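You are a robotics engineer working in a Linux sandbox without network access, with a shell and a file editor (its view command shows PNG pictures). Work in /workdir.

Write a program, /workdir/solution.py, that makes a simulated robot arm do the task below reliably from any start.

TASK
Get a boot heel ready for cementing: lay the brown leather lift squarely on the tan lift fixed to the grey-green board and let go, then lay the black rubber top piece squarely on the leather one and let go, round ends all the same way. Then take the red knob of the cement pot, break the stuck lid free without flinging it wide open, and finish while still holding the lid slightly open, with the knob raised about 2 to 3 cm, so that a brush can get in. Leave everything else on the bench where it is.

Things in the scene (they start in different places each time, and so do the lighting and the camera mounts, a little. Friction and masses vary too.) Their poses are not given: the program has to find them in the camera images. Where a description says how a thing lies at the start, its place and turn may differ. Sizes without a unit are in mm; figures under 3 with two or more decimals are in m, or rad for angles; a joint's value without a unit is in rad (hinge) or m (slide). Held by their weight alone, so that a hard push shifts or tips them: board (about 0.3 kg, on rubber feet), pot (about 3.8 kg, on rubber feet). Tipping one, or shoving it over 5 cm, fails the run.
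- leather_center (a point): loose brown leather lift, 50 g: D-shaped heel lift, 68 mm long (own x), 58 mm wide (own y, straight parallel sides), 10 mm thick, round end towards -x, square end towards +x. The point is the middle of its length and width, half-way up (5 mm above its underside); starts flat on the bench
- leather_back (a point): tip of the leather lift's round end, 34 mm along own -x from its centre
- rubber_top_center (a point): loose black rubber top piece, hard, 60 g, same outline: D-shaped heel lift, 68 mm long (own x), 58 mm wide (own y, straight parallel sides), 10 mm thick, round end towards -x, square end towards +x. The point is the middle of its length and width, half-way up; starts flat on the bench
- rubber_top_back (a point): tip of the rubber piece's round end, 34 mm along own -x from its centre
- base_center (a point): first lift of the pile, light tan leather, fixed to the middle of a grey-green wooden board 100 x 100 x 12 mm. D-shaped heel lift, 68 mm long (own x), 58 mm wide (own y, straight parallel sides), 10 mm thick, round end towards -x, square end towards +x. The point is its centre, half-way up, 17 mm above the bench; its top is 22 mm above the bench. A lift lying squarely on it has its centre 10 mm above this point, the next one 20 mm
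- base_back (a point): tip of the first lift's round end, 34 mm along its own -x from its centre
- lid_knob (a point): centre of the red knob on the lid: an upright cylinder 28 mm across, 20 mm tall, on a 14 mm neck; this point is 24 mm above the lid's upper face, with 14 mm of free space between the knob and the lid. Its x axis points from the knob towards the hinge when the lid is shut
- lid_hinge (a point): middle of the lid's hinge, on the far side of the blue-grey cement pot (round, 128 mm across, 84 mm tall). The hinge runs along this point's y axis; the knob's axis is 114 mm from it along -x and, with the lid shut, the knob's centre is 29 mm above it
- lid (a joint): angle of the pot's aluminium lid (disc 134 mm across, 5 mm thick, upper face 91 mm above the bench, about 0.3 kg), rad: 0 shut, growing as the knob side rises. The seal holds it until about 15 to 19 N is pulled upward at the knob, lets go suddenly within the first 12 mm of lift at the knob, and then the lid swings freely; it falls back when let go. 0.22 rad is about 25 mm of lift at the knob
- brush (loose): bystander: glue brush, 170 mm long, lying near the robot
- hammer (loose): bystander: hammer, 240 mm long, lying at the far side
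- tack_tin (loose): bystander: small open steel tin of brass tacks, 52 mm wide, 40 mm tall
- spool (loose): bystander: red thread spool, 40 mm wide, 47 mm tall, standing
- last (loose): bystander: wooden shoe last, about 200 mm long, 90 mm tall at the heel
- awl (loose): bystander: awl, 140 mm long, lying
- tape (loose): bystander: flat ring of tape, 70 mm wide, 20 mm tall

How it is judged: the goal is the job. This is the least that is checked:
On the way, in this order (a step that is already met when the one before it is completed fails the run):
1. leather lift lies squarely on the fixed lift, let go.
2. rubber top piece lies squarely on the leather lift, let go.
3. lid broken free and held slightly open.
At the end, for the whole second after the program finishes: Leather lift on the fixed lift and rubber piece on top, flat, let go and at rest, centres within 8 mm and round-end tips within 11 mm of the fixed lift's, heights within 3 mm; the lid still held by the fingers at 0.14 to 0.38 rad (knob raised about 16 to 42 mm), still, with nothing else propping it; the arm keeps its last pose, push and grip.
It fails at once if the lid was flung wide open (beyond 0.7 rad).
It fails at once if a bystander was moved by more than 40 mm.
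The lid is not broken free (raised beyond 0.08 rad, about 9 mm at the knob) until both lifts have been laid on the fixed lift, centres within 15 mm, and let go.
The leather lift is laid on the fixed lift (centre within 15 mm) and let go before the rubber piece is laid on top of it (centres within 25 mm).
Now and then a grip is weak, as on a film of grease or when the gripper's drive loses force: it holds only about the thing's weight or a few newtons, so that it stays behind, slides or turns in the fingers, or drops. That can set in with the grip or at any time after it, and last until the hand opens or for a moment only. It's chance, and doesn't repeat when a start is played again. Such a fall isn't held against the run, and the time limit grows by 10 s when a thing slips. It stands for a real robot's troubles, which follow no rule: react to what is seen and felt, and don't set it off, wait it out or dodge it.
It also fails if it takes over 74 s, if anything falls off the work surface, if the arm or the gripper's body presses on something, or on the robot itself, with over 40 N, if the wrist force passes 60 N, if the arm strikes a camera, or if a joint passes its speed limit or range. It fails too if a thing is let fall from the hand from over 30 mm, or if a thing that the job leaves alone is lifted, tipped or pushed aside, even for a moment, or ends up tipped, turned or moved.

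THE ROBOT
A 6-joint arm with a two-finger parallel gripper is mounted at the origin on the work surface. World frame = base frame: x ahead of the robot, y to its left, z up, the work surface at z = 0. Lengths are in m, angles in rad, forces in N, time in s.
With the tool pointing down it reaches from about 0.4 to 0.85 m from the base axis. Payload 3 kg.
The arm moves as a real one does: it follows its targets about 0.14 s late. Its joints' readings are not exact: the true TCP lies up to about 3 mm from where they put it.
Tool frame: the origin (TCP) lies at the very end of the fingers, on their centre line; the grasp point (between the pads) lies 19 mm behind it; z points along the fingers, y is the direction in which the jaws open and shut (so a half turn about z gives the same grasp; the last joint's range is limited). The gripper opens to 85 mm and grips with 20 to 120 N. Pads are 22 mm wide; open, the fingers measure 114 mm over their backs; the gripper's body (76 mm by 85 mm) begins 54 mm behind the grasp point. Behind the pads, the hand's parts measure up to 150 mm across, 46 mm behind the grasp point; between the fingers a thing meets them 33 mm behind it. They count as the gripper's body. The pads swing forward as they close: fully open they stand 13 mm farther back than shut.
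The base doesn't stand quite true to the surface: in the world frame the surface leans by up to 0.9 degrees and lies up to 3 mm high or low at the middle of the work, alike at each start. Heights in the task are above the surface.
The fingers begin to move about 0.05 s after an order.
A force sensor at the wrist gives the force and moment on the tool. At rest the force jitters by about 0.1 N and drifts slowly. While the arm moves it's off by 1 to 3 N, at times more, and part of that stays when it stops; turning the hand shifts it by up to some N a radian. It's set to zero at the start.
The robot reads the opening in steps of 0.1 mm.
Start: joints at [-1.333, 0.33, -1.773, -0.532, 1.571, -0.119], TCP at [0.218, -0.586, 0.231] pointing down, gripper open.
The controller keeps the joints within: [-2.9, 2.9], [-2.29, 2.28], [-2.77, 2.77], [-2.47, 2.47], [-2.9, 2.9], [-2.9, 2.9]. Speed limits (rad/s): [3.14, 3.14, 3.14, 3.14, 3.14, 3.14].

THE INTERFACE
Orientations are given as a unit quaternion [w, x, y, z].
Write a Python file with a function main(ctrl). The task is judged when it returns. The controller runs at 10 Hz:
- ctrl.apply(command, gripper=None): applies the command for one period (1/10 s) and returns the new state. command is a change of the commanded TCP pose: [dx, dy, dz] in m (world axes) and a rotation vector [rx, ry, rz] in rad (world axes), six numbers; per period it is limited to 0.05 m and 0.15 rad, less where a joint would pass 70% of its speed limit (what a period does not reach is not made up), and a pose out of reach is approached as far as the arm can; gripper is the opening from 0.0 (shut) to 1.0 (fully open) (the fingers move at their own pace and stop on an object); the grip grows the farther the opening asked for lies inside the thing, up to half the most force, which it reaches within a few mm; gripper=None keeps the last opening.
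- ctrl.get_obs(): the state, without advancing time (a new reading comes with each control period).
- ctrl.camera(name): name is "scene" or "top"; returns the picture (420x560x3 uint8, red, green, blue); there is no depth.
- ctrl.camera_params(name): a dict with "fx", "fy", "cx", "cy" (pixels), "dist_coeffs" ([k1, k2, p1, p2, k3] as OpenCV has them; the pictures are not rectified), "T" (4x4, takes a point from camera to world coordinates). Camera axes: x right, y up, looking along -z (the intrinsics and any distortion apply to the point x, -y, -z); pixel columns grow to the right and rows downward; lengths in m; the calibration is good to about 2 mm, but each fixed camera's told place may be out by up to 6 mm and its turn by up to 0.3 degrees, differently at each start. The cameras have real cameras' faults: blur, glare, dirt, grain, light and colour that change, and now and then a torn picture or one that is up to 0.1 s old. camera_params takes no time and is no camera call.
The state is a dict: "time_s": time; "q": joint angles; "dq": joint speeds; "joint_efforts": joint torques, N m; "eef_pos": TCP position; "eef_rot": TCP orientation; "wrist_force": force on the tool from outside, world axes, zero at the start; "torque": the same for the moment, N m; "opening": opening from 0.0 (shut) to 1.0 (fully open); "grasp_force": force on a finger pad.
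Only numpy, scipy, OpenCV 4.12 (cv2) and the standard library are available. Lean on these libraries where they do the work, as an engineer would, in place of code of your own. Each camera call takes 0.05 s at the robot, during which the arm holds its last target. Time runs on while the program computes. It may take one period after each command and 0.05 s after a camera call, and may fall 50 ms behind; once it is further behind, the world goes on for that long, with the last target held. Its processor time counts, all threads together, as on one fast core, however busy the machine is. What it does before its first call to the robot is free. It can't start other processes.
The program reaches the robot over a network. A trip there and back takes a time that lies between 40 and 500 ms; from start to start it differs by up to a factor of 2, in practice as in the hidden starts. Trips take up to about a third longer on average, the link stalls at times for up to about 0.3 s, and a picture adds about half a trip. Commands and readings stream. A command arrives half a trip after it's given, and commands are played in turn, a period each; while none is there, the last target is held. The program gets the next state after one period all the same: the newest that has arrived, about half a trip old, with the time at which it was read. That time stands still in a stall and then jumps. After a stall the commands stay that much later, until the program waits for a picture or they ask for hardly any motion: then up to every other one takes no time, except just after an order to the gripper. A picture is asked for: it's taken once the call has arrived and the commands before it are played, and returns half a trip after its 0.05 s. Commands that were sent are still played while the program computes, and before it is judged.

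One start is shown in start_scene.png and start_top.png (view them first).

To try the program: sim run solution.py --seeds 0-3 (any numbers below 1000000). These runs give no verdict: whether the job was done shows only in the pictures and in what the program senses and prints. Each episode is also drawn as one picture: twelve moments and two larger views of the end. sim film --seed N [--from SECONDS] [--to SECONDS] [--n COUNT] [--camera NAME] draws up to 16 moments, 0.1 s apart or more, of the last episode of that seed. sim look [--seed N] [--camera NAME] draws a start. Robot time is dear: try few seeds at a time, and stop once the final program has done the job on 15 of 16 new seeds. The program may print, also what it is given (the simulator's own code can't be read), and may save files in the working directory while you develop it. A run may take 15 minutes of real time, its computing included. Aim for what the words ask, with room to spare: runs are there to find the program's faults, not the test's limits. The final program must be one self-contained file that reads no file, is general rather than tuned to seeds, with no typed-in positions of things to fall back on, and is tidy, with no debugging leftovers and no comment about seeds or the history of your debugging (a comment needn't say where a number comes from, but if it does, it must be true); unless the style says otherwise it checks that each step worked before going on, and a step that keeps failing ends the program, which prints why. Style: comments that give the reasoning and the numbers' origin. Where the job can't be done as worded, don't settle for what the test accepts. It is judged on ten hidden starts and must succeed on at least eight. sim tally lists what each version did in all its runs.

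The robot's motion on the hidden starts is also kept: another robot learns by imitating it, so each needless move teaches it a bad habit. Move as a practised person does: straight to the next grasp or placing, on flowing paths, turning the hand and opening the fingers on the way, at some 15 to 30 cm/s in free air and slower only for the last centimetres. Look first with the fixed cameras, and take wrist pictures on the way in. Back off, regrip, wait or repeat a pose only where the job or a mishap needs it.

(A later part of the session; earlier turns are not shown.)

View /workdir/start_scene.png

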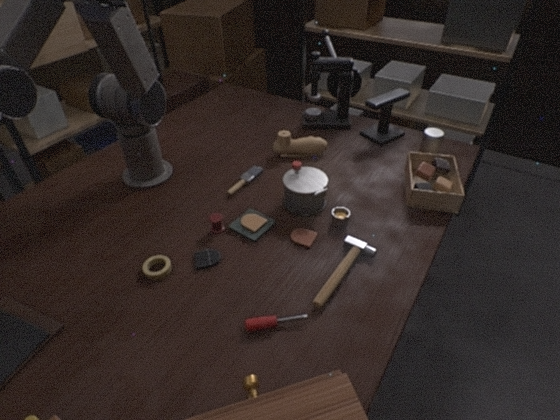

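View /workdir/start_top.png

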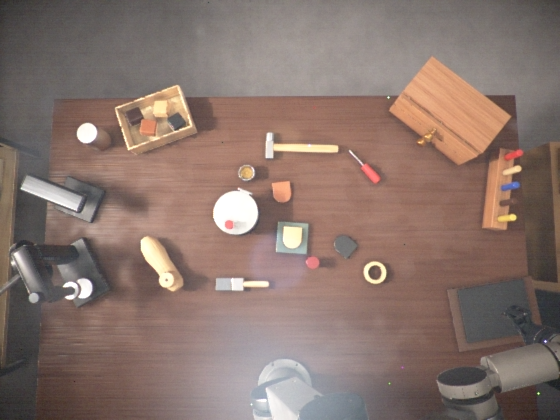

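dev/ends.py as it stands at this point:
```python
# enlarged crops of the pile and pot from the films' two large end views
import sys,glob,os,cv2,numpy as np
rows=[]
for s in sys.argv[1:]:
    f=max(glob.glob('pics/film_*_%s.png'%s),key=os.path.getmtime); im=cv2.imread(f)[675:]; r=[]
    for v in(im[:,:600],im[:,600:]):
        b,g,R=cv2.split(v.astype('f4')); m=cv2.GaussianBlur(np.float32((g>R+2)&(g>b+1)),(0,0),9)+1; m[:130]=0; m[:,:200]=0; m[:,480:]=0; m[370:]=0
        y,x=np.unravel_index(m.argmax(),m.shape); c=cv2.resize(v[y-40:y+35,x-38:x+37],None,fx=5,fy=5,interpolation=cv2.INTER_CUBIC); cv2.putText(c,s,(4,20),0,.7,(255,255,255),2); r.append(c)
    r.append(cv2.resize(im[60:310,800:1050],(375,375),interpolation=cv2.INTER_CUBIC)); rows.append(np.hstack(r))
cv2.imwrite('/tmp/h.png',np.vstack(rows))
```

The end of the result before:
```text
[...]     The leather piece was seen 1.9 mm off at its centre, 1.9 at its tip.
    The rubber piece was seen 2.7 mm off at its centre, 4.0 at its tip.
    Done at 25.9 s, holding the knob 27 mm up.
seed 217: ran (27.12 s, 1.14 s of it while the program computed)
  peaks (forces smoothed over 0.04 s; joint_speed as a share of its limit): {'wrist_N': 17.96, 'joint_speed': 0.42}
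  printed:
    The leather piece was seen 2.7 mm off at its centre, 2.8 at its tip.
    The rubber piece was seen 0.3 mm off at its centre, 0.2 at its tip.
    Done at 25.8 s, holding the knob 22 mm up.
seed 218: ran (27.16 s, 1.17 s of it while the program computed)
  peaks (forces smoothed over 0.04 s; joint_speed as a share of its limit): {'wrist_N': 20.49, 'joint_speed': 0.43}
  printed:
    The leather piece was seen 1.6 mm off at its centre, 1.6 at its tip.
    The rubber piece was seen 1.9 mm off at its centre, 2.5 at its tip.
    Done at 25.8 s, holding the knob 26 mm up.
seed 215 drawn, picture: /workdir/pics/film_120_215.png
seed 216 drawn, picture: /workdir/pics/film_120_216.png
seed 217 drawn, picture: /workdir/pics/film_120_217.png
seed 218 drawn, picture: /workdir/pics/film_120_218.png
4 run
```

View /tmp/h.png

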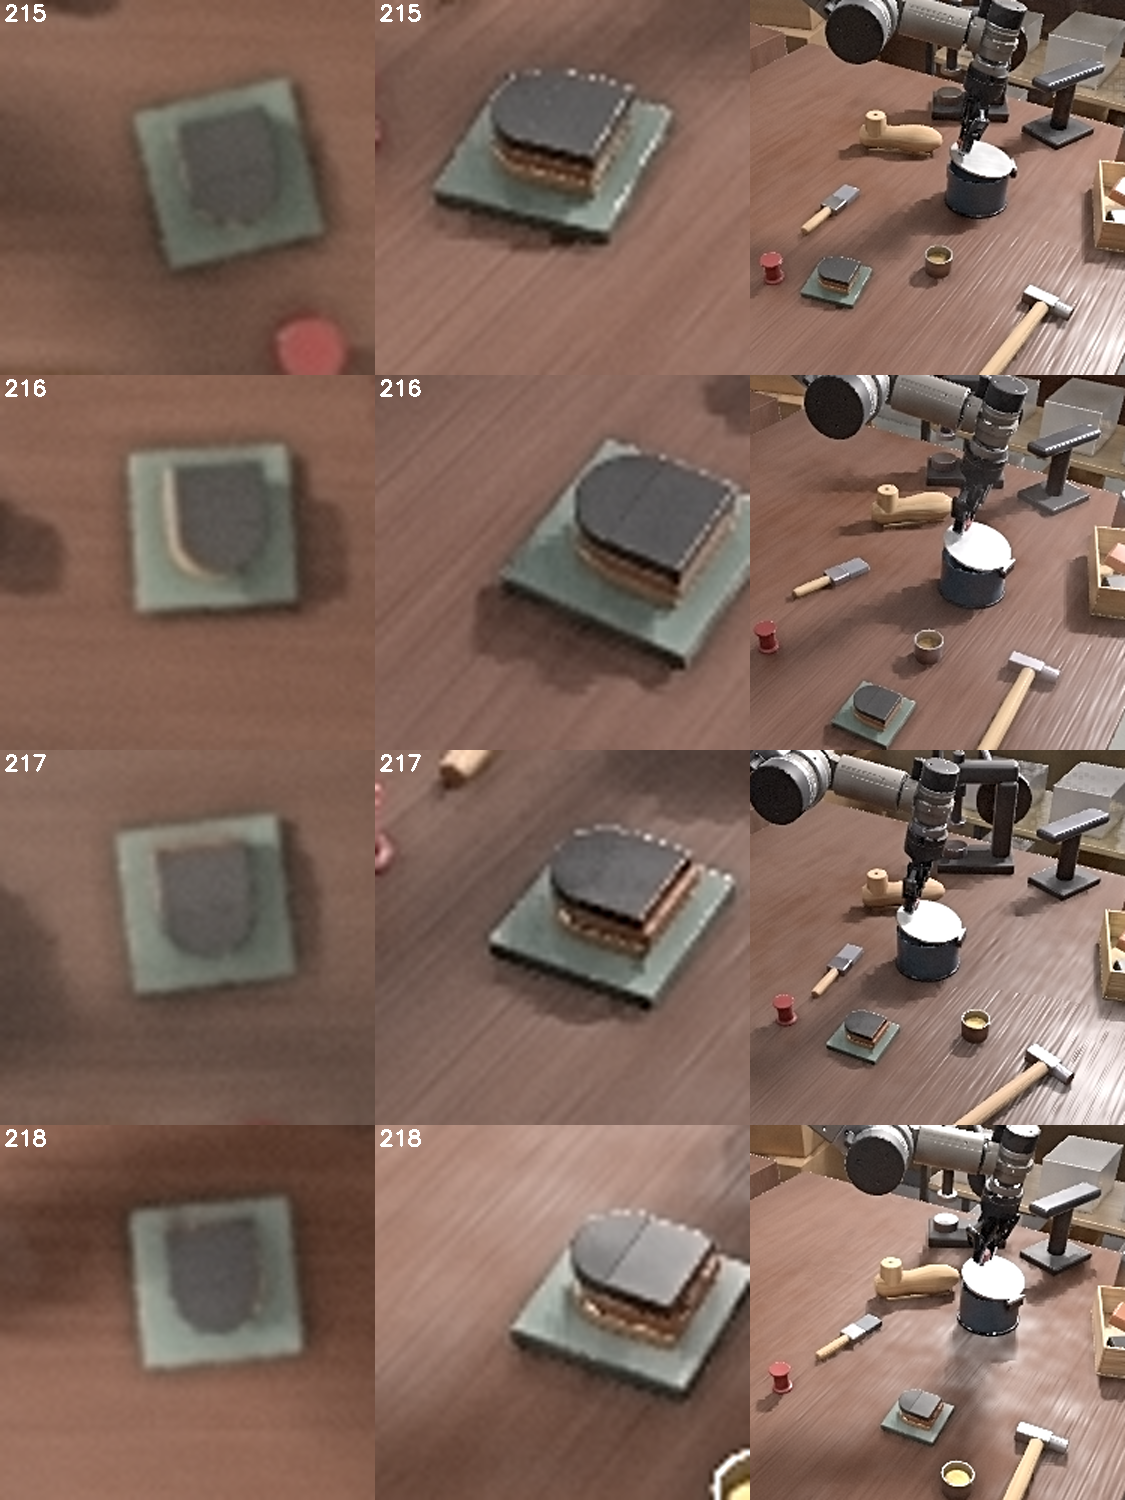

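```bash
cd /workdir && md5sum solution.py && sim run solution.py --seeds 219-222 2>&1 | tail -60 && python3 dev/ends.py 219 220 221 222
```

```text
419ce22a68098056227a01fb3a32269d  solution.py
seed 219: ran (27.91 s, 1.0 s of it while the program computed)
  peaks (forces smoothed over 0.04 s; joint_speed as a share of its limit): {'wrist_N': 19.54, 'joint_speed': 0.47}
  printed:
    The leather piece was seen 0.9 mm off at its centre, 1.5 at its tip.
    The rubber piece was seen 3.5 mm off at its centre, 3.6 at its tip.
    Done at 26.6 s, holding the knob 28 mm up.
seed 220: ran (27.32 s, 1.15 s of it while the program computed)
  peaks (forces smoothed over 0.04 s; joint_speed as a share of its limit): {'wrist_N': 14.86, 'joint_speed': 0.49}
  printed:
    The leather piece was seen 1.3 mm off at its centre, 1.5 at its tip.
    The rubber piece was seen 1.5 mm off at its centre, 1.9 at its tip.
    Done at 26.0 s, holding the knob 25 mm up.
seed 221: ran (26.75 s, 1.1 s of it while the program computed)
  peaks (forces smoothed over 0.04 s; joint_speed as a share of its limit): {'wrist_N': 14.78, 'joint_speed': 0.46}
  printed:
    The leather piece was seen 2.0 mm off at its centre, 2.1 at its tip.
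    The rubber piece was seen 1.0 mm off at its centre, 1.2 at its tip.
    Done at 25.4 s, holding the knob 26 mm up.
seed 222: ran (36.39 s, 1.85 s of it while the program computed)
  peaks (forces smoothed over 0.04 s; joint_speed as a share of its limit): {'wrist_N': 27.8, 'joint_speed': 0.5}
  printed:
    The rubber piece slipped from the fingers.
    The leather piece was seen 0.8 mm off at its centre, 0.7 at its tip.
    The rubber piece was seen 2.8 mm off at its centre, 3.1 at its tip.
    Done at 35.1 s, holding the knob 27 mm up.
seed 219 drawn, picture: /workdir/pics/film_124_219.png
seed 220 drawn, picture: /workdir/pics/film_124_220.png
seed 221 drawn, picture: /workdir/pics/film_124_221.png
seed 222 drawn, picture: /workdir/pics/film_124_222.png
4 run
```

View /tmp/h.png

View /workdir/pics/film_124_222.png

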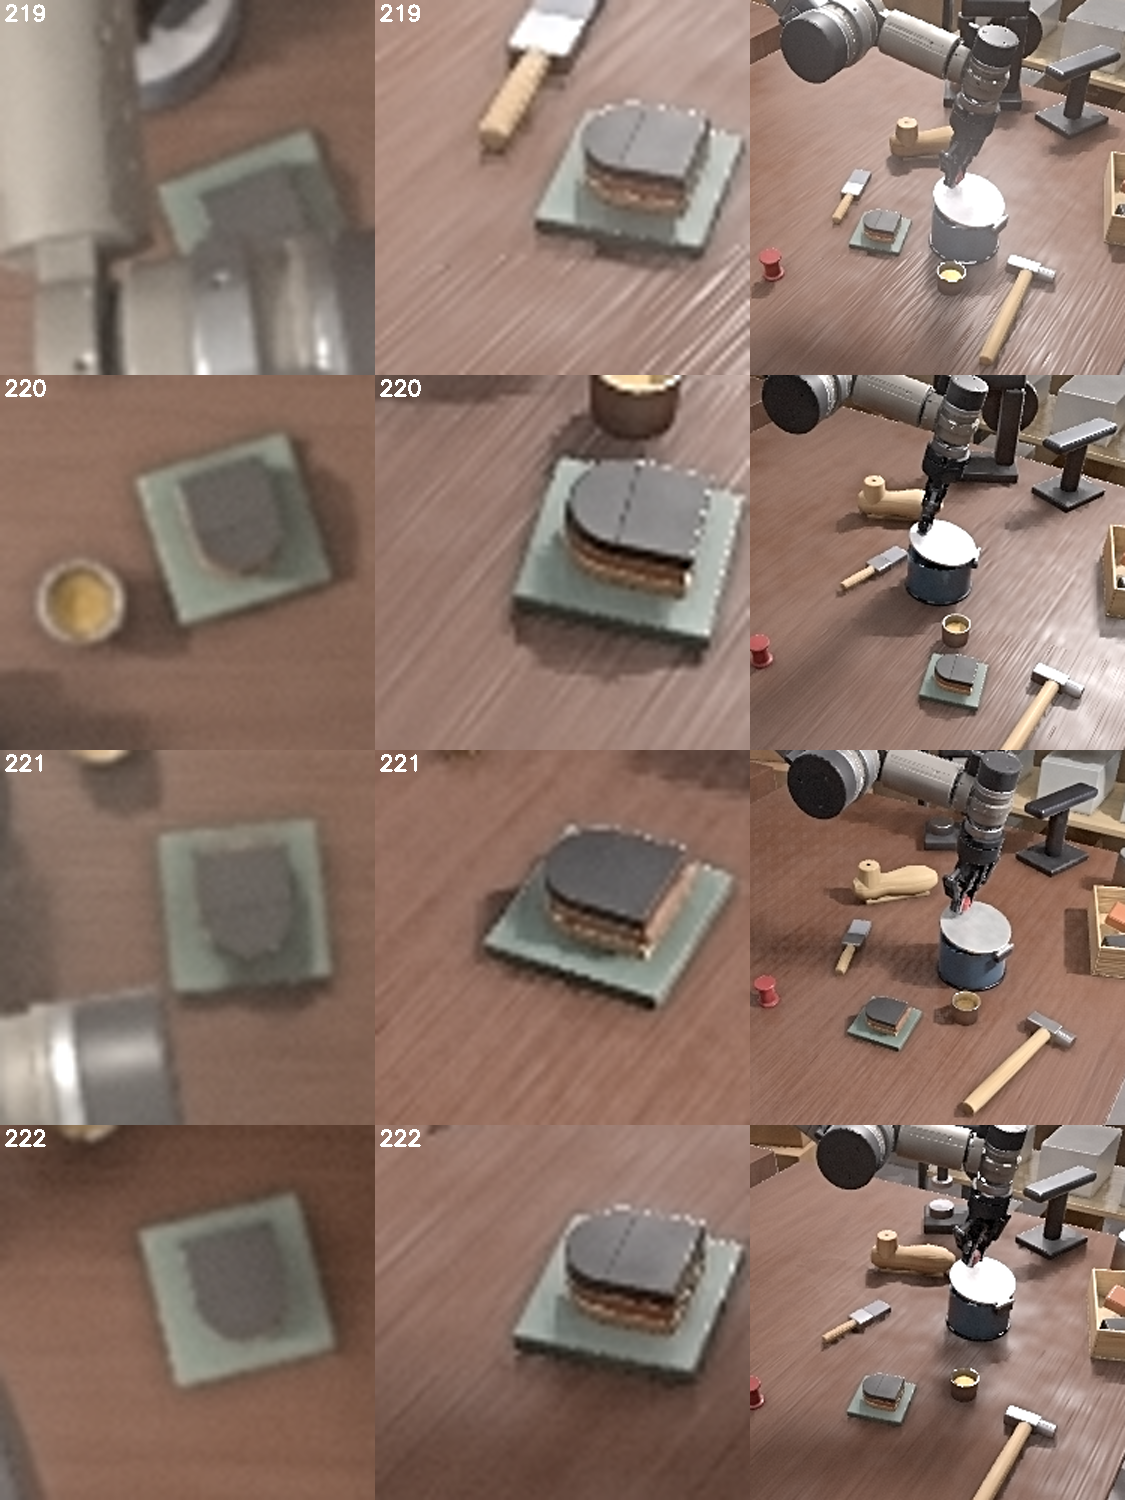

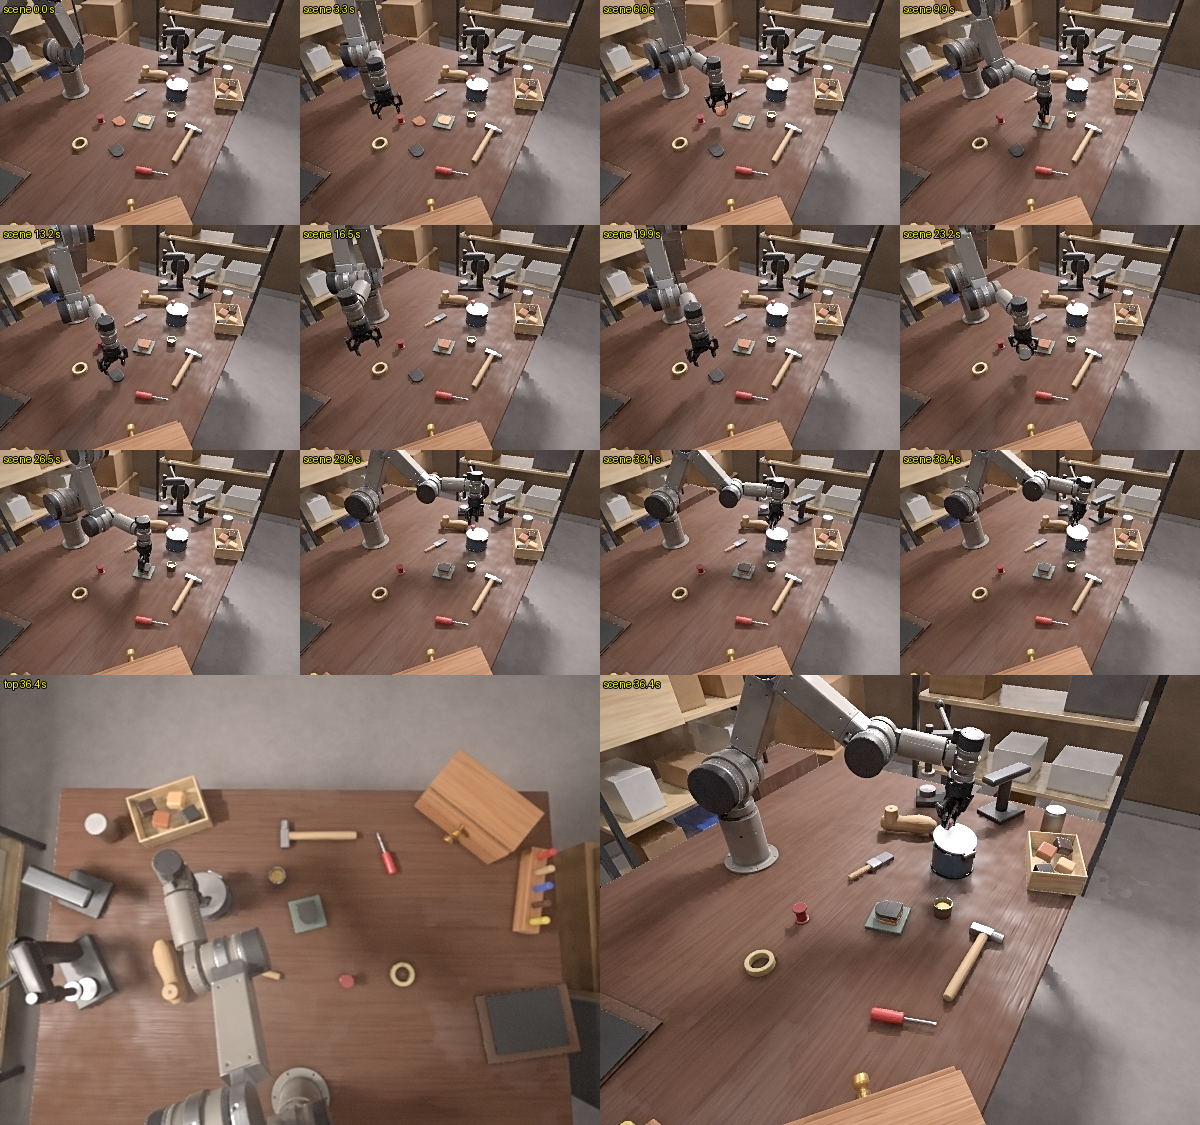

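```bash
cd /workdir && sim run solution.py --seeds 223-226 2>&1 | tail -60 && python3 dev/ends.py 223 224 225 226
```

```text
seed 223: ran (40.45 s, 1.81 s of it while the program computed)
  peaks (forces smoothed over 0.04 s; joint_speed as a share of its limit): {'wrist_N': 20.09, 'joint_speed': 0.4}
  printed:
    The leather piece was seen 4.2 mm off at its centre, 3.5 at its tip; laying it again.
    The leather piece was seen 0.8 mm off at its centre, 1.8 at its tip.
    The rubber piece was seen 1.5 mm off at its centre, 0.8 at its tip.
    Done at 39.1 s, holding the knob 26 mm up.
seed 224: ran (27.91 s, 1.18 s of it while the program computed)
  peaks (forces smoothed over 0.04 s; joint_speed as a share of its limit): {'wrist_N': 16.71, 'joint_speed': 0.56}
  printed:
    The leather piece was seen 2.9 mm off at its centre, 3.4 at its tip.
    The rubber piece was seen 1.6 mm off at its centre, 1.6 at its tip.
    Done at 26.6 s, holding the knob 25 mm up.
seed 225: ran (28.32 s, 1.18 s of it while the program computed)
  peaks (forces smoothed over 0.04 s; joint_speed as a share of its limit): {'wrist_N': 16.69, 'joint_speed': 0.44}
  printed:
    The leather piece was seen 0.8 mm off at its centre, 1.0 at its tip.
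    The rubber piece was seen 1.0 mm off at its centre, 1.4 at its tip.
    Done at 27.0 s, holding the knob 22 mm up.
seed 226: ran (24.66 s, 1.1 s of it while the program computed)
  peaks (forces smoothed over 0.04 s; joint_speed as a share of its limit): {'wrist_N': 19.1, 'joint_speed': 0.19}
  printed:
    The leather piece was seen 1.5 mm off at its centre, 1.7 at its tip.
    The rubber piece was seen 1.0 mm off at its centre, 0.9 at its tip.
    Done at 23.3 s, holding the knob 25 mm up.
seed 223 drawn, picture: /workdir/pics/film_128_223.png
seed 224 drawn, picture: /workdir/pics/film_128_224.png
seed 225 drawn, picture: /workdir/pics/film_128_225.png
seed 226 drawn, picture: /workdir/pics/film_128_226.png
4 run
```

View /tmp/h.png

View /workdir/pics/film_128_223.png

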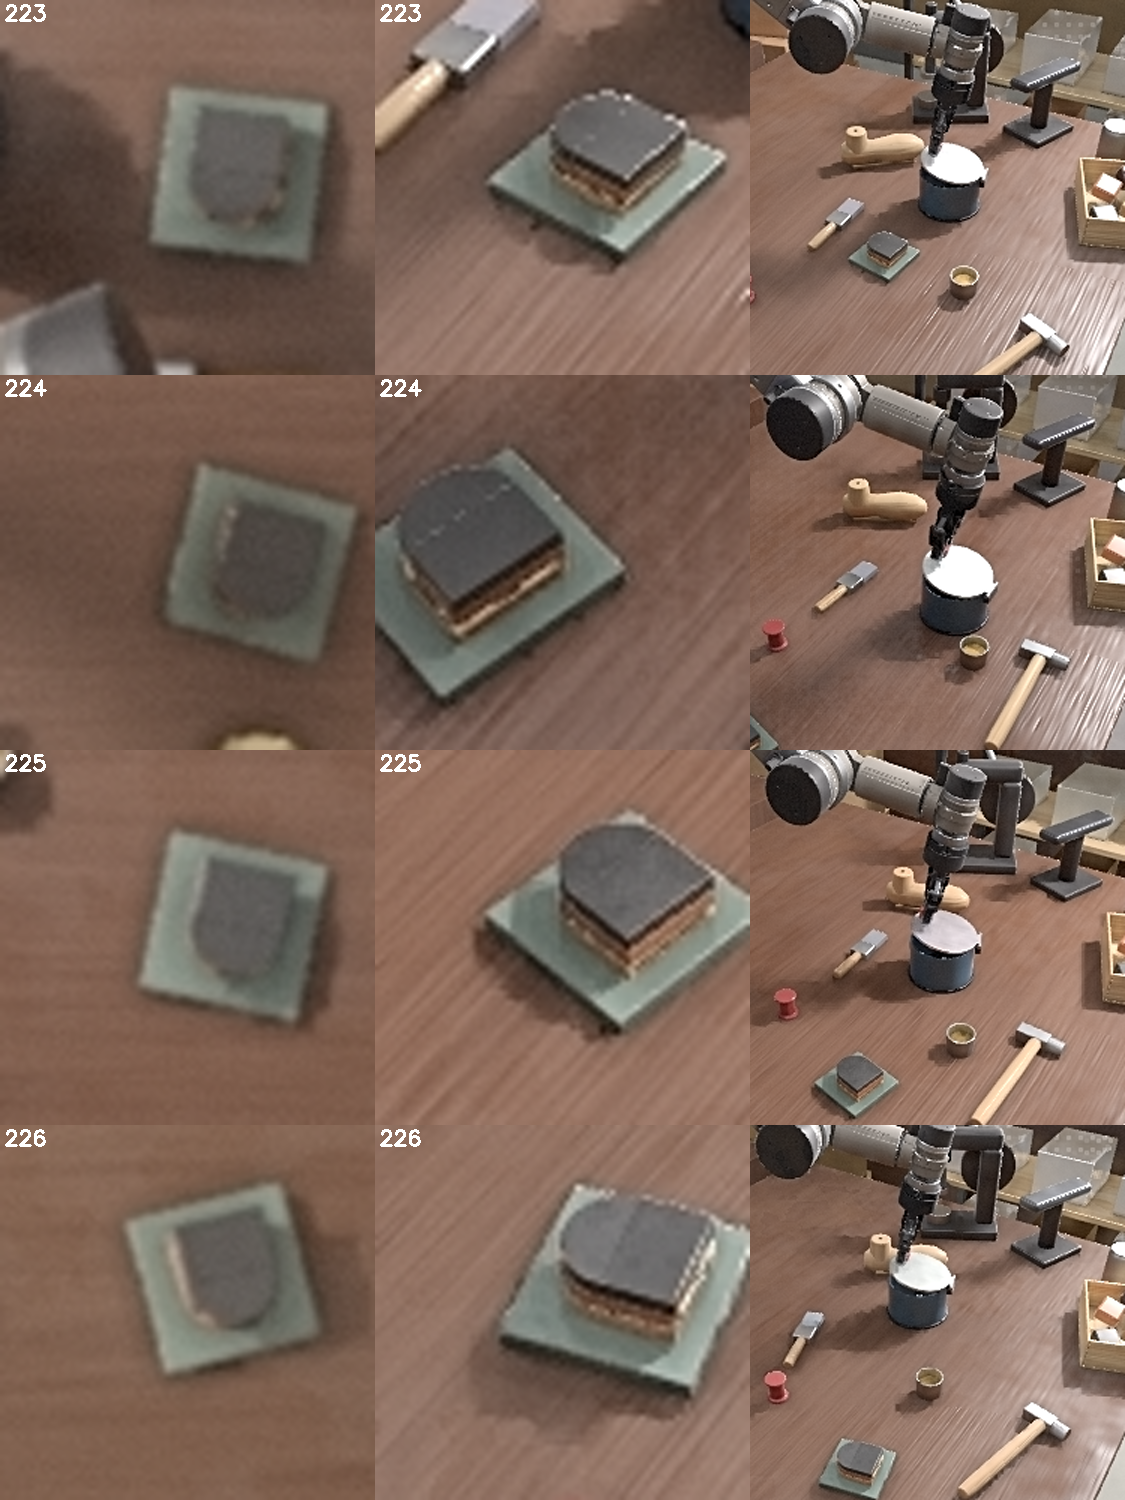

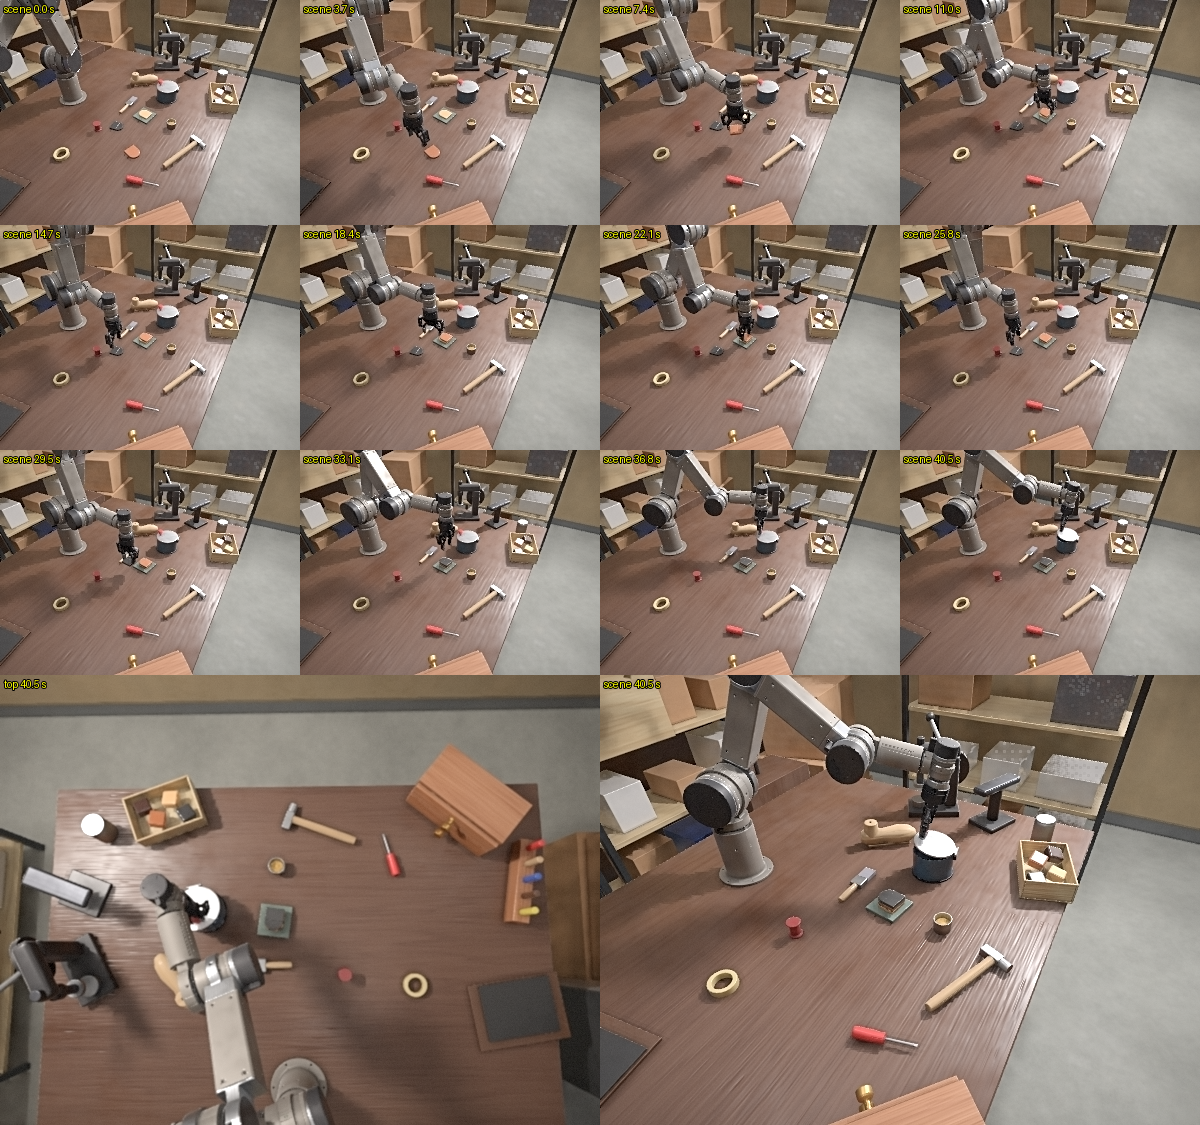

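```bash
cd /workdir && sim run solution.py --seeds 227-230 2>&1 | tail -60 && python3 dev/ends.py 227 228 229 230
```

```text
seed 227: ran (26.91 s, 1.18 s of it while the program computed)
  peaks (forces smoothed over 0.04 s; joint_speed as a share of its limit): {'wrist_N': 23.66, 'joint_speed': 0.47}
  printed:
    The leather piece was seen 1.7 mm off at its centre, 1.5 at its tip.
    The rubber piece was seen 2.3 mm off at its centre, 2.4 at its tip.
    Done at 25.6 s, holding the knob 22 mm up.
seed 228: ran (28.12 s, 1.13 s of it while the program computed)
  peaks (forces smoothed over 0.04 s; joint_speed as a share of its limit): {'wrist_N': 18.58, 'joint_speed': 0.39}
  printed:
    The leather piece was seen 0.8 mm off at its centre, 1.0 at its tip.
    The rubber piece was seen 0.6 mm off at its centre, 1.8 at its tip.
    Done at 26.8 s, holding the knob 23 mm up.
seed 229: ran (24.61 s, 1.08 s of it while the program computed)
  peaks (forces smoothed over 0.04 s; joint_speed as a share of its limit): {'wrist_N': 15.54, 'joint_speed': 0.55}
  printed:
    The leather piece was seen 2.4 mm off at its centre, 3.9 at its tip.
    The rubber piece was seen 2.1 mm off at its centre, 2.2 at its tip.
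    Done at 23.3 s, holding the knob 21 mm up.
seed 230: ran (27.32 s, 1.12 s of it while the program computed)
  peaks (forces smoothed over 0.04 s; joint_speed as a share of its limit): {'wrist_N': 17.3, 'joint_speed': 0.45}
  printed:
    The leather piece was seen 2.7 mm off at its centre, 2.7 at its tip.
    The rubber piece was seen 0.2 mm off at its centre, 2.4 at its tip.
    Done at 26.0 s, holding the knob 25 mm up.
seed 227 drawn, picture: /workdir/pics/film_132_227.png
seed 228 drawn, picture: /workdir/pics/film_132_228.png
seed 229 drawn, picture: /workdir/pics/film_132_229.png
seed 230 drawn, picture: /workdir/pics/film_132_230.png
4 run
```

View /tmp/h.png

```bash
cd /workdir && sim tally 2>&1 | tail -45; md5sum solution.py; grep -nE "seed|dbg|open\(|pickle|TODO" solution.py; grep -n "^import\|^from" solution.py
```

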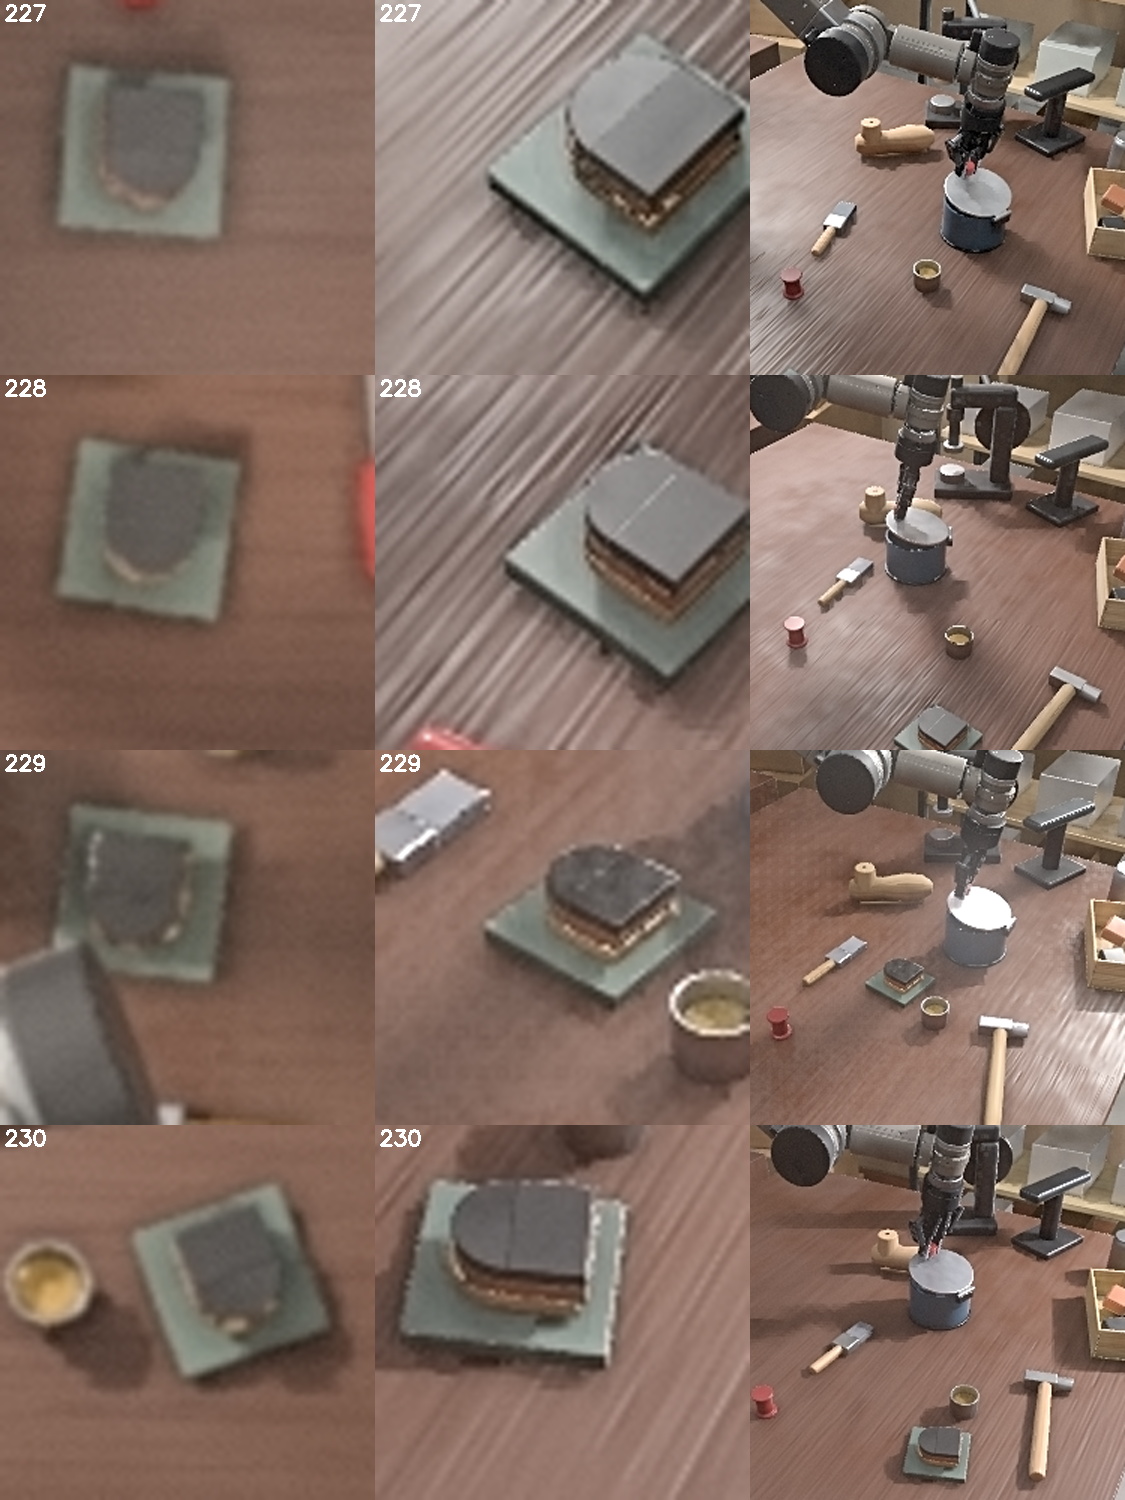

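```text
versions 1-15: 91 runs
version 16, dev/run.py: 2 runs, on seeds 14-15; peak wrist force 25 N, highest fall 0 mm, largest shift of a thing to be left alone 0 mm
version 17, dev/run.py: 1 runs, on seeds 14; peak wrist force 31 N, highest fall 0 mm, largest shift of a thing to be left alone 0 mm
version 18, solution.py: 4 runs, on seeds 200-203; peak wrist force 35 N, highest fall 0 mm, largest shift of a thing to be left alone 0 mm
version 19, solution.py: 1 runs, on seeds 200; peak wrist force 23 N, highest fall 0 mm, largest shift of a thing to be left alone 0 mm
version 20, solution.py: 4 runs, on seeds 204-207; peak wrist force 25 N, highest fall 0 mm, largest shift of a thing to be left alone 0 mm
version 21, dev/run.py: 1 runs, on seeds 205; peak wrist force 18 N, highest fall 0 mm, largest shift of a thing to be left alone 0 mm
version 22, solution.py: 4 runs, on seeds 205,208-210; peak wrist force 25 N, highest fall 0 mm, largest shift of a thing to be left alone 0 mm
version 23, dev/run.py: 1 runs, on seeds 15; peak wrist force 32 N, highest fall 0 mm, largest shift of a thing to be left alone 0 mm
version 24, solution.py: 4 runs, on seeds 211-214; peak wrist force 48 N, highest fall 0 mm, largest shift of a thing to be left alone 0 mm
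version 25, dev/run.py: 1 runs, on seeds 214; peak wrist force 47 N, highest fall 0 mm, largest shift of a thing to be left alone 0 mm
version 26, dev/run.py: 2 runs, on seeds 213-214; peak wrist force 33 N, highest fall 0 mm, largest shift of a thing to be left alone 0 mm
version 27, solution.py as it stands: 16 runs, on seeds 215-230; peak wrist force 28 N, highest fall 0 mm, largest shift of a thing to be left alone 0 mm
419ce22a68098056227a01fb3a32269d  solution.py
9:from collections import namedtuple
10:from functools import partial
11:from itertools import product, zip_longest
13:import cv2
14:import numpy as np
15:from scipy.optimize import least_squares, linprog
16:from scipy.spatial.transform import Rotation
17:from scipy.special import expit
```

```bash
cd /workdir && sed -n 1,110p solution.py; wc -l solution.py
```

```text
"""Pile two heel lifts on the fixed one, then break the cement pot's lid free and hold it ajar.

Everything is found in a first look with the two fixed cameras. Their told poses are too
rough for the job, so on the way in to each grasp the top camera sights the arm's own wrist,
and both cameras are corrected on it. The same picture checks the piece laid before. A piece
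that has slipped or lies askew is found and laid again; a knob that has slipped is taken again.
Lengths are in m, angles in rad, forces in N.
"""
from collections import namedtuple
from functools import partial
from itertools import product, zip_longest

import cv2
import numpy as np
from scipy.optimize import least_squares, linprog
from scipy.spatial.transform import Rotation
from scipy.special import expit

cv2.setNumThreads(1)  # all threads' time is charged, so more of them gain nothing

# ------------------------------------------------------------------ sizes (m)
# From the task's description.
LIFT_LENGTH, LIFT_WIDTH, LIFT_THICK = 0.068, 0.058, 0.010
BOARD_SIDE, BOARD_TOP, BASE_TOP = 0.100, 0.012, 0.022
POT_RADIUS, LID_RADIUS, LID_TOP, LID_THICK = 0.064, 0.067, 0.091, 0.005
KNOB_RADIUS, KNOB_TALL, KNOB_HEIGHT = 0.014, 0.020, 0.115
HINGE_BACK, HINGE_DOWN = 0.114, 0.029  # the hinge as seen from the knob's centre
JAW_MAX = 0.085
# Measured in the cameras' pictures.
KNOB_OFF_CENTRE = 0.0435  # from the lid's centre
CAP_RADIUS, CAP_FACE = 0.0295, 0.025  # the round grey cap on top of the wrist; its plain part
CAP_ABOVE_TCP = 0.289
# The bench leans alike at each start; measured by touching it with the fingertips.
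BENCH_Z, BENCH_SLOPE = 0.0011, np.array([-0.002, 0.013])


class Failure(Exception):
    """A step that cannot be brought off; its text says why."""


# ------------------------------------------------------------------- geometry
def above_bench(xy, height):
    """World points that lie `height` above the bench at xy."""
    return np.concatenate([xy, (BENCH_Z + xy @ BENCH_SLOPE + height)[..., None]], axis=-1)


def heading(angle):
    return np.stack([np.cos(angle), np.sin(angle)], axis=-1)


def distance(places, place):
    """Level distance from each of the places to one place or pose."""
    return np.linalg.norm(places[..., :2] - place[:2], axis=-1)


def wrap(angle):
    return (angle + np.pi) % (2 * np.pi) - np.pi


def placed(points, pose):
    """Points of a thing's own frame, for the thing at pose = (x, y, yaw)."""
    c, s = heading(pose[2])
    return np.asarray(points) @ [[c, s], [-s, c]] + pose[:2]


def tilted(tilt):
    """The rotation about a level axis that is given by its rotation vector's x and y."""
    return Rotation.from_rotvec([*tilt, 0])


def in_space(points, up, pose, rest):
    """World points for a lift's own points, `up` above its underside. The lift lies at
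    pose = (x, y, yaw) with rest = (tilt, height of its underside's centre)."""
    flat = placed(points, [0, 0, pose[2]])
    return tilted(rest[0]).apply(np.insert(flat, 2, up, axis=-1)) + above_bench(pose[:2], rest[1])


def circle(radius, corners=24):
    return radius * heading(np.linspace(0, 2 * np.pi, corners, endpoint=False))


def rectangle(length, width):
    return np.array([[1, 1], [-1, 1], [-1, -1], [1, -1]]) * [length / 2, width / 2]


def inside(points, outline):
    """How far each point lies inside a convex outline (negative: outside)."""
    corners = cv2.convexHull(np.float32(outline))[:, 0].astype(float)
    sides = np.roll(corners, -1, axis=0) - corners
    normals = sides[:, ::-1] * [-1, 1] / np.linalg.norm(sides, axis=1, keepdims=True)
    return (points @ normals.T - np.sum(corners * normals, axis=1)).min(axis=-1)


BOARD = rectangle(BOARD_SIDE, BOARD_SIDE)
LIFT = np.vstack([
    rectangle(LIFT_LENGTH, LIFT_WIDTH)[[3, 0]],
    LIFT_WIDTH / 2 * heading(np.linspace(0.5, 1.5, 13) * np.pi)
    - [(LIFT_LENGTH - LIFT_WIDTH) / 2, 0]])


def prism(outline, bottom, top):
    """An upright solid as two convex patches: its silhouette, then its upper face."""
    face = above_bench(outline, top)
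    return [np.vstack([above_bench(outline, bottom), face]), face]


def board_patches(pose):
    return (prism(placed(BOARD, pose), 0, BOARD_TOP)
            + prism(placed(LIFT, pose), BOARD_TOP, BASE_TOP))

1218 solution.py
```

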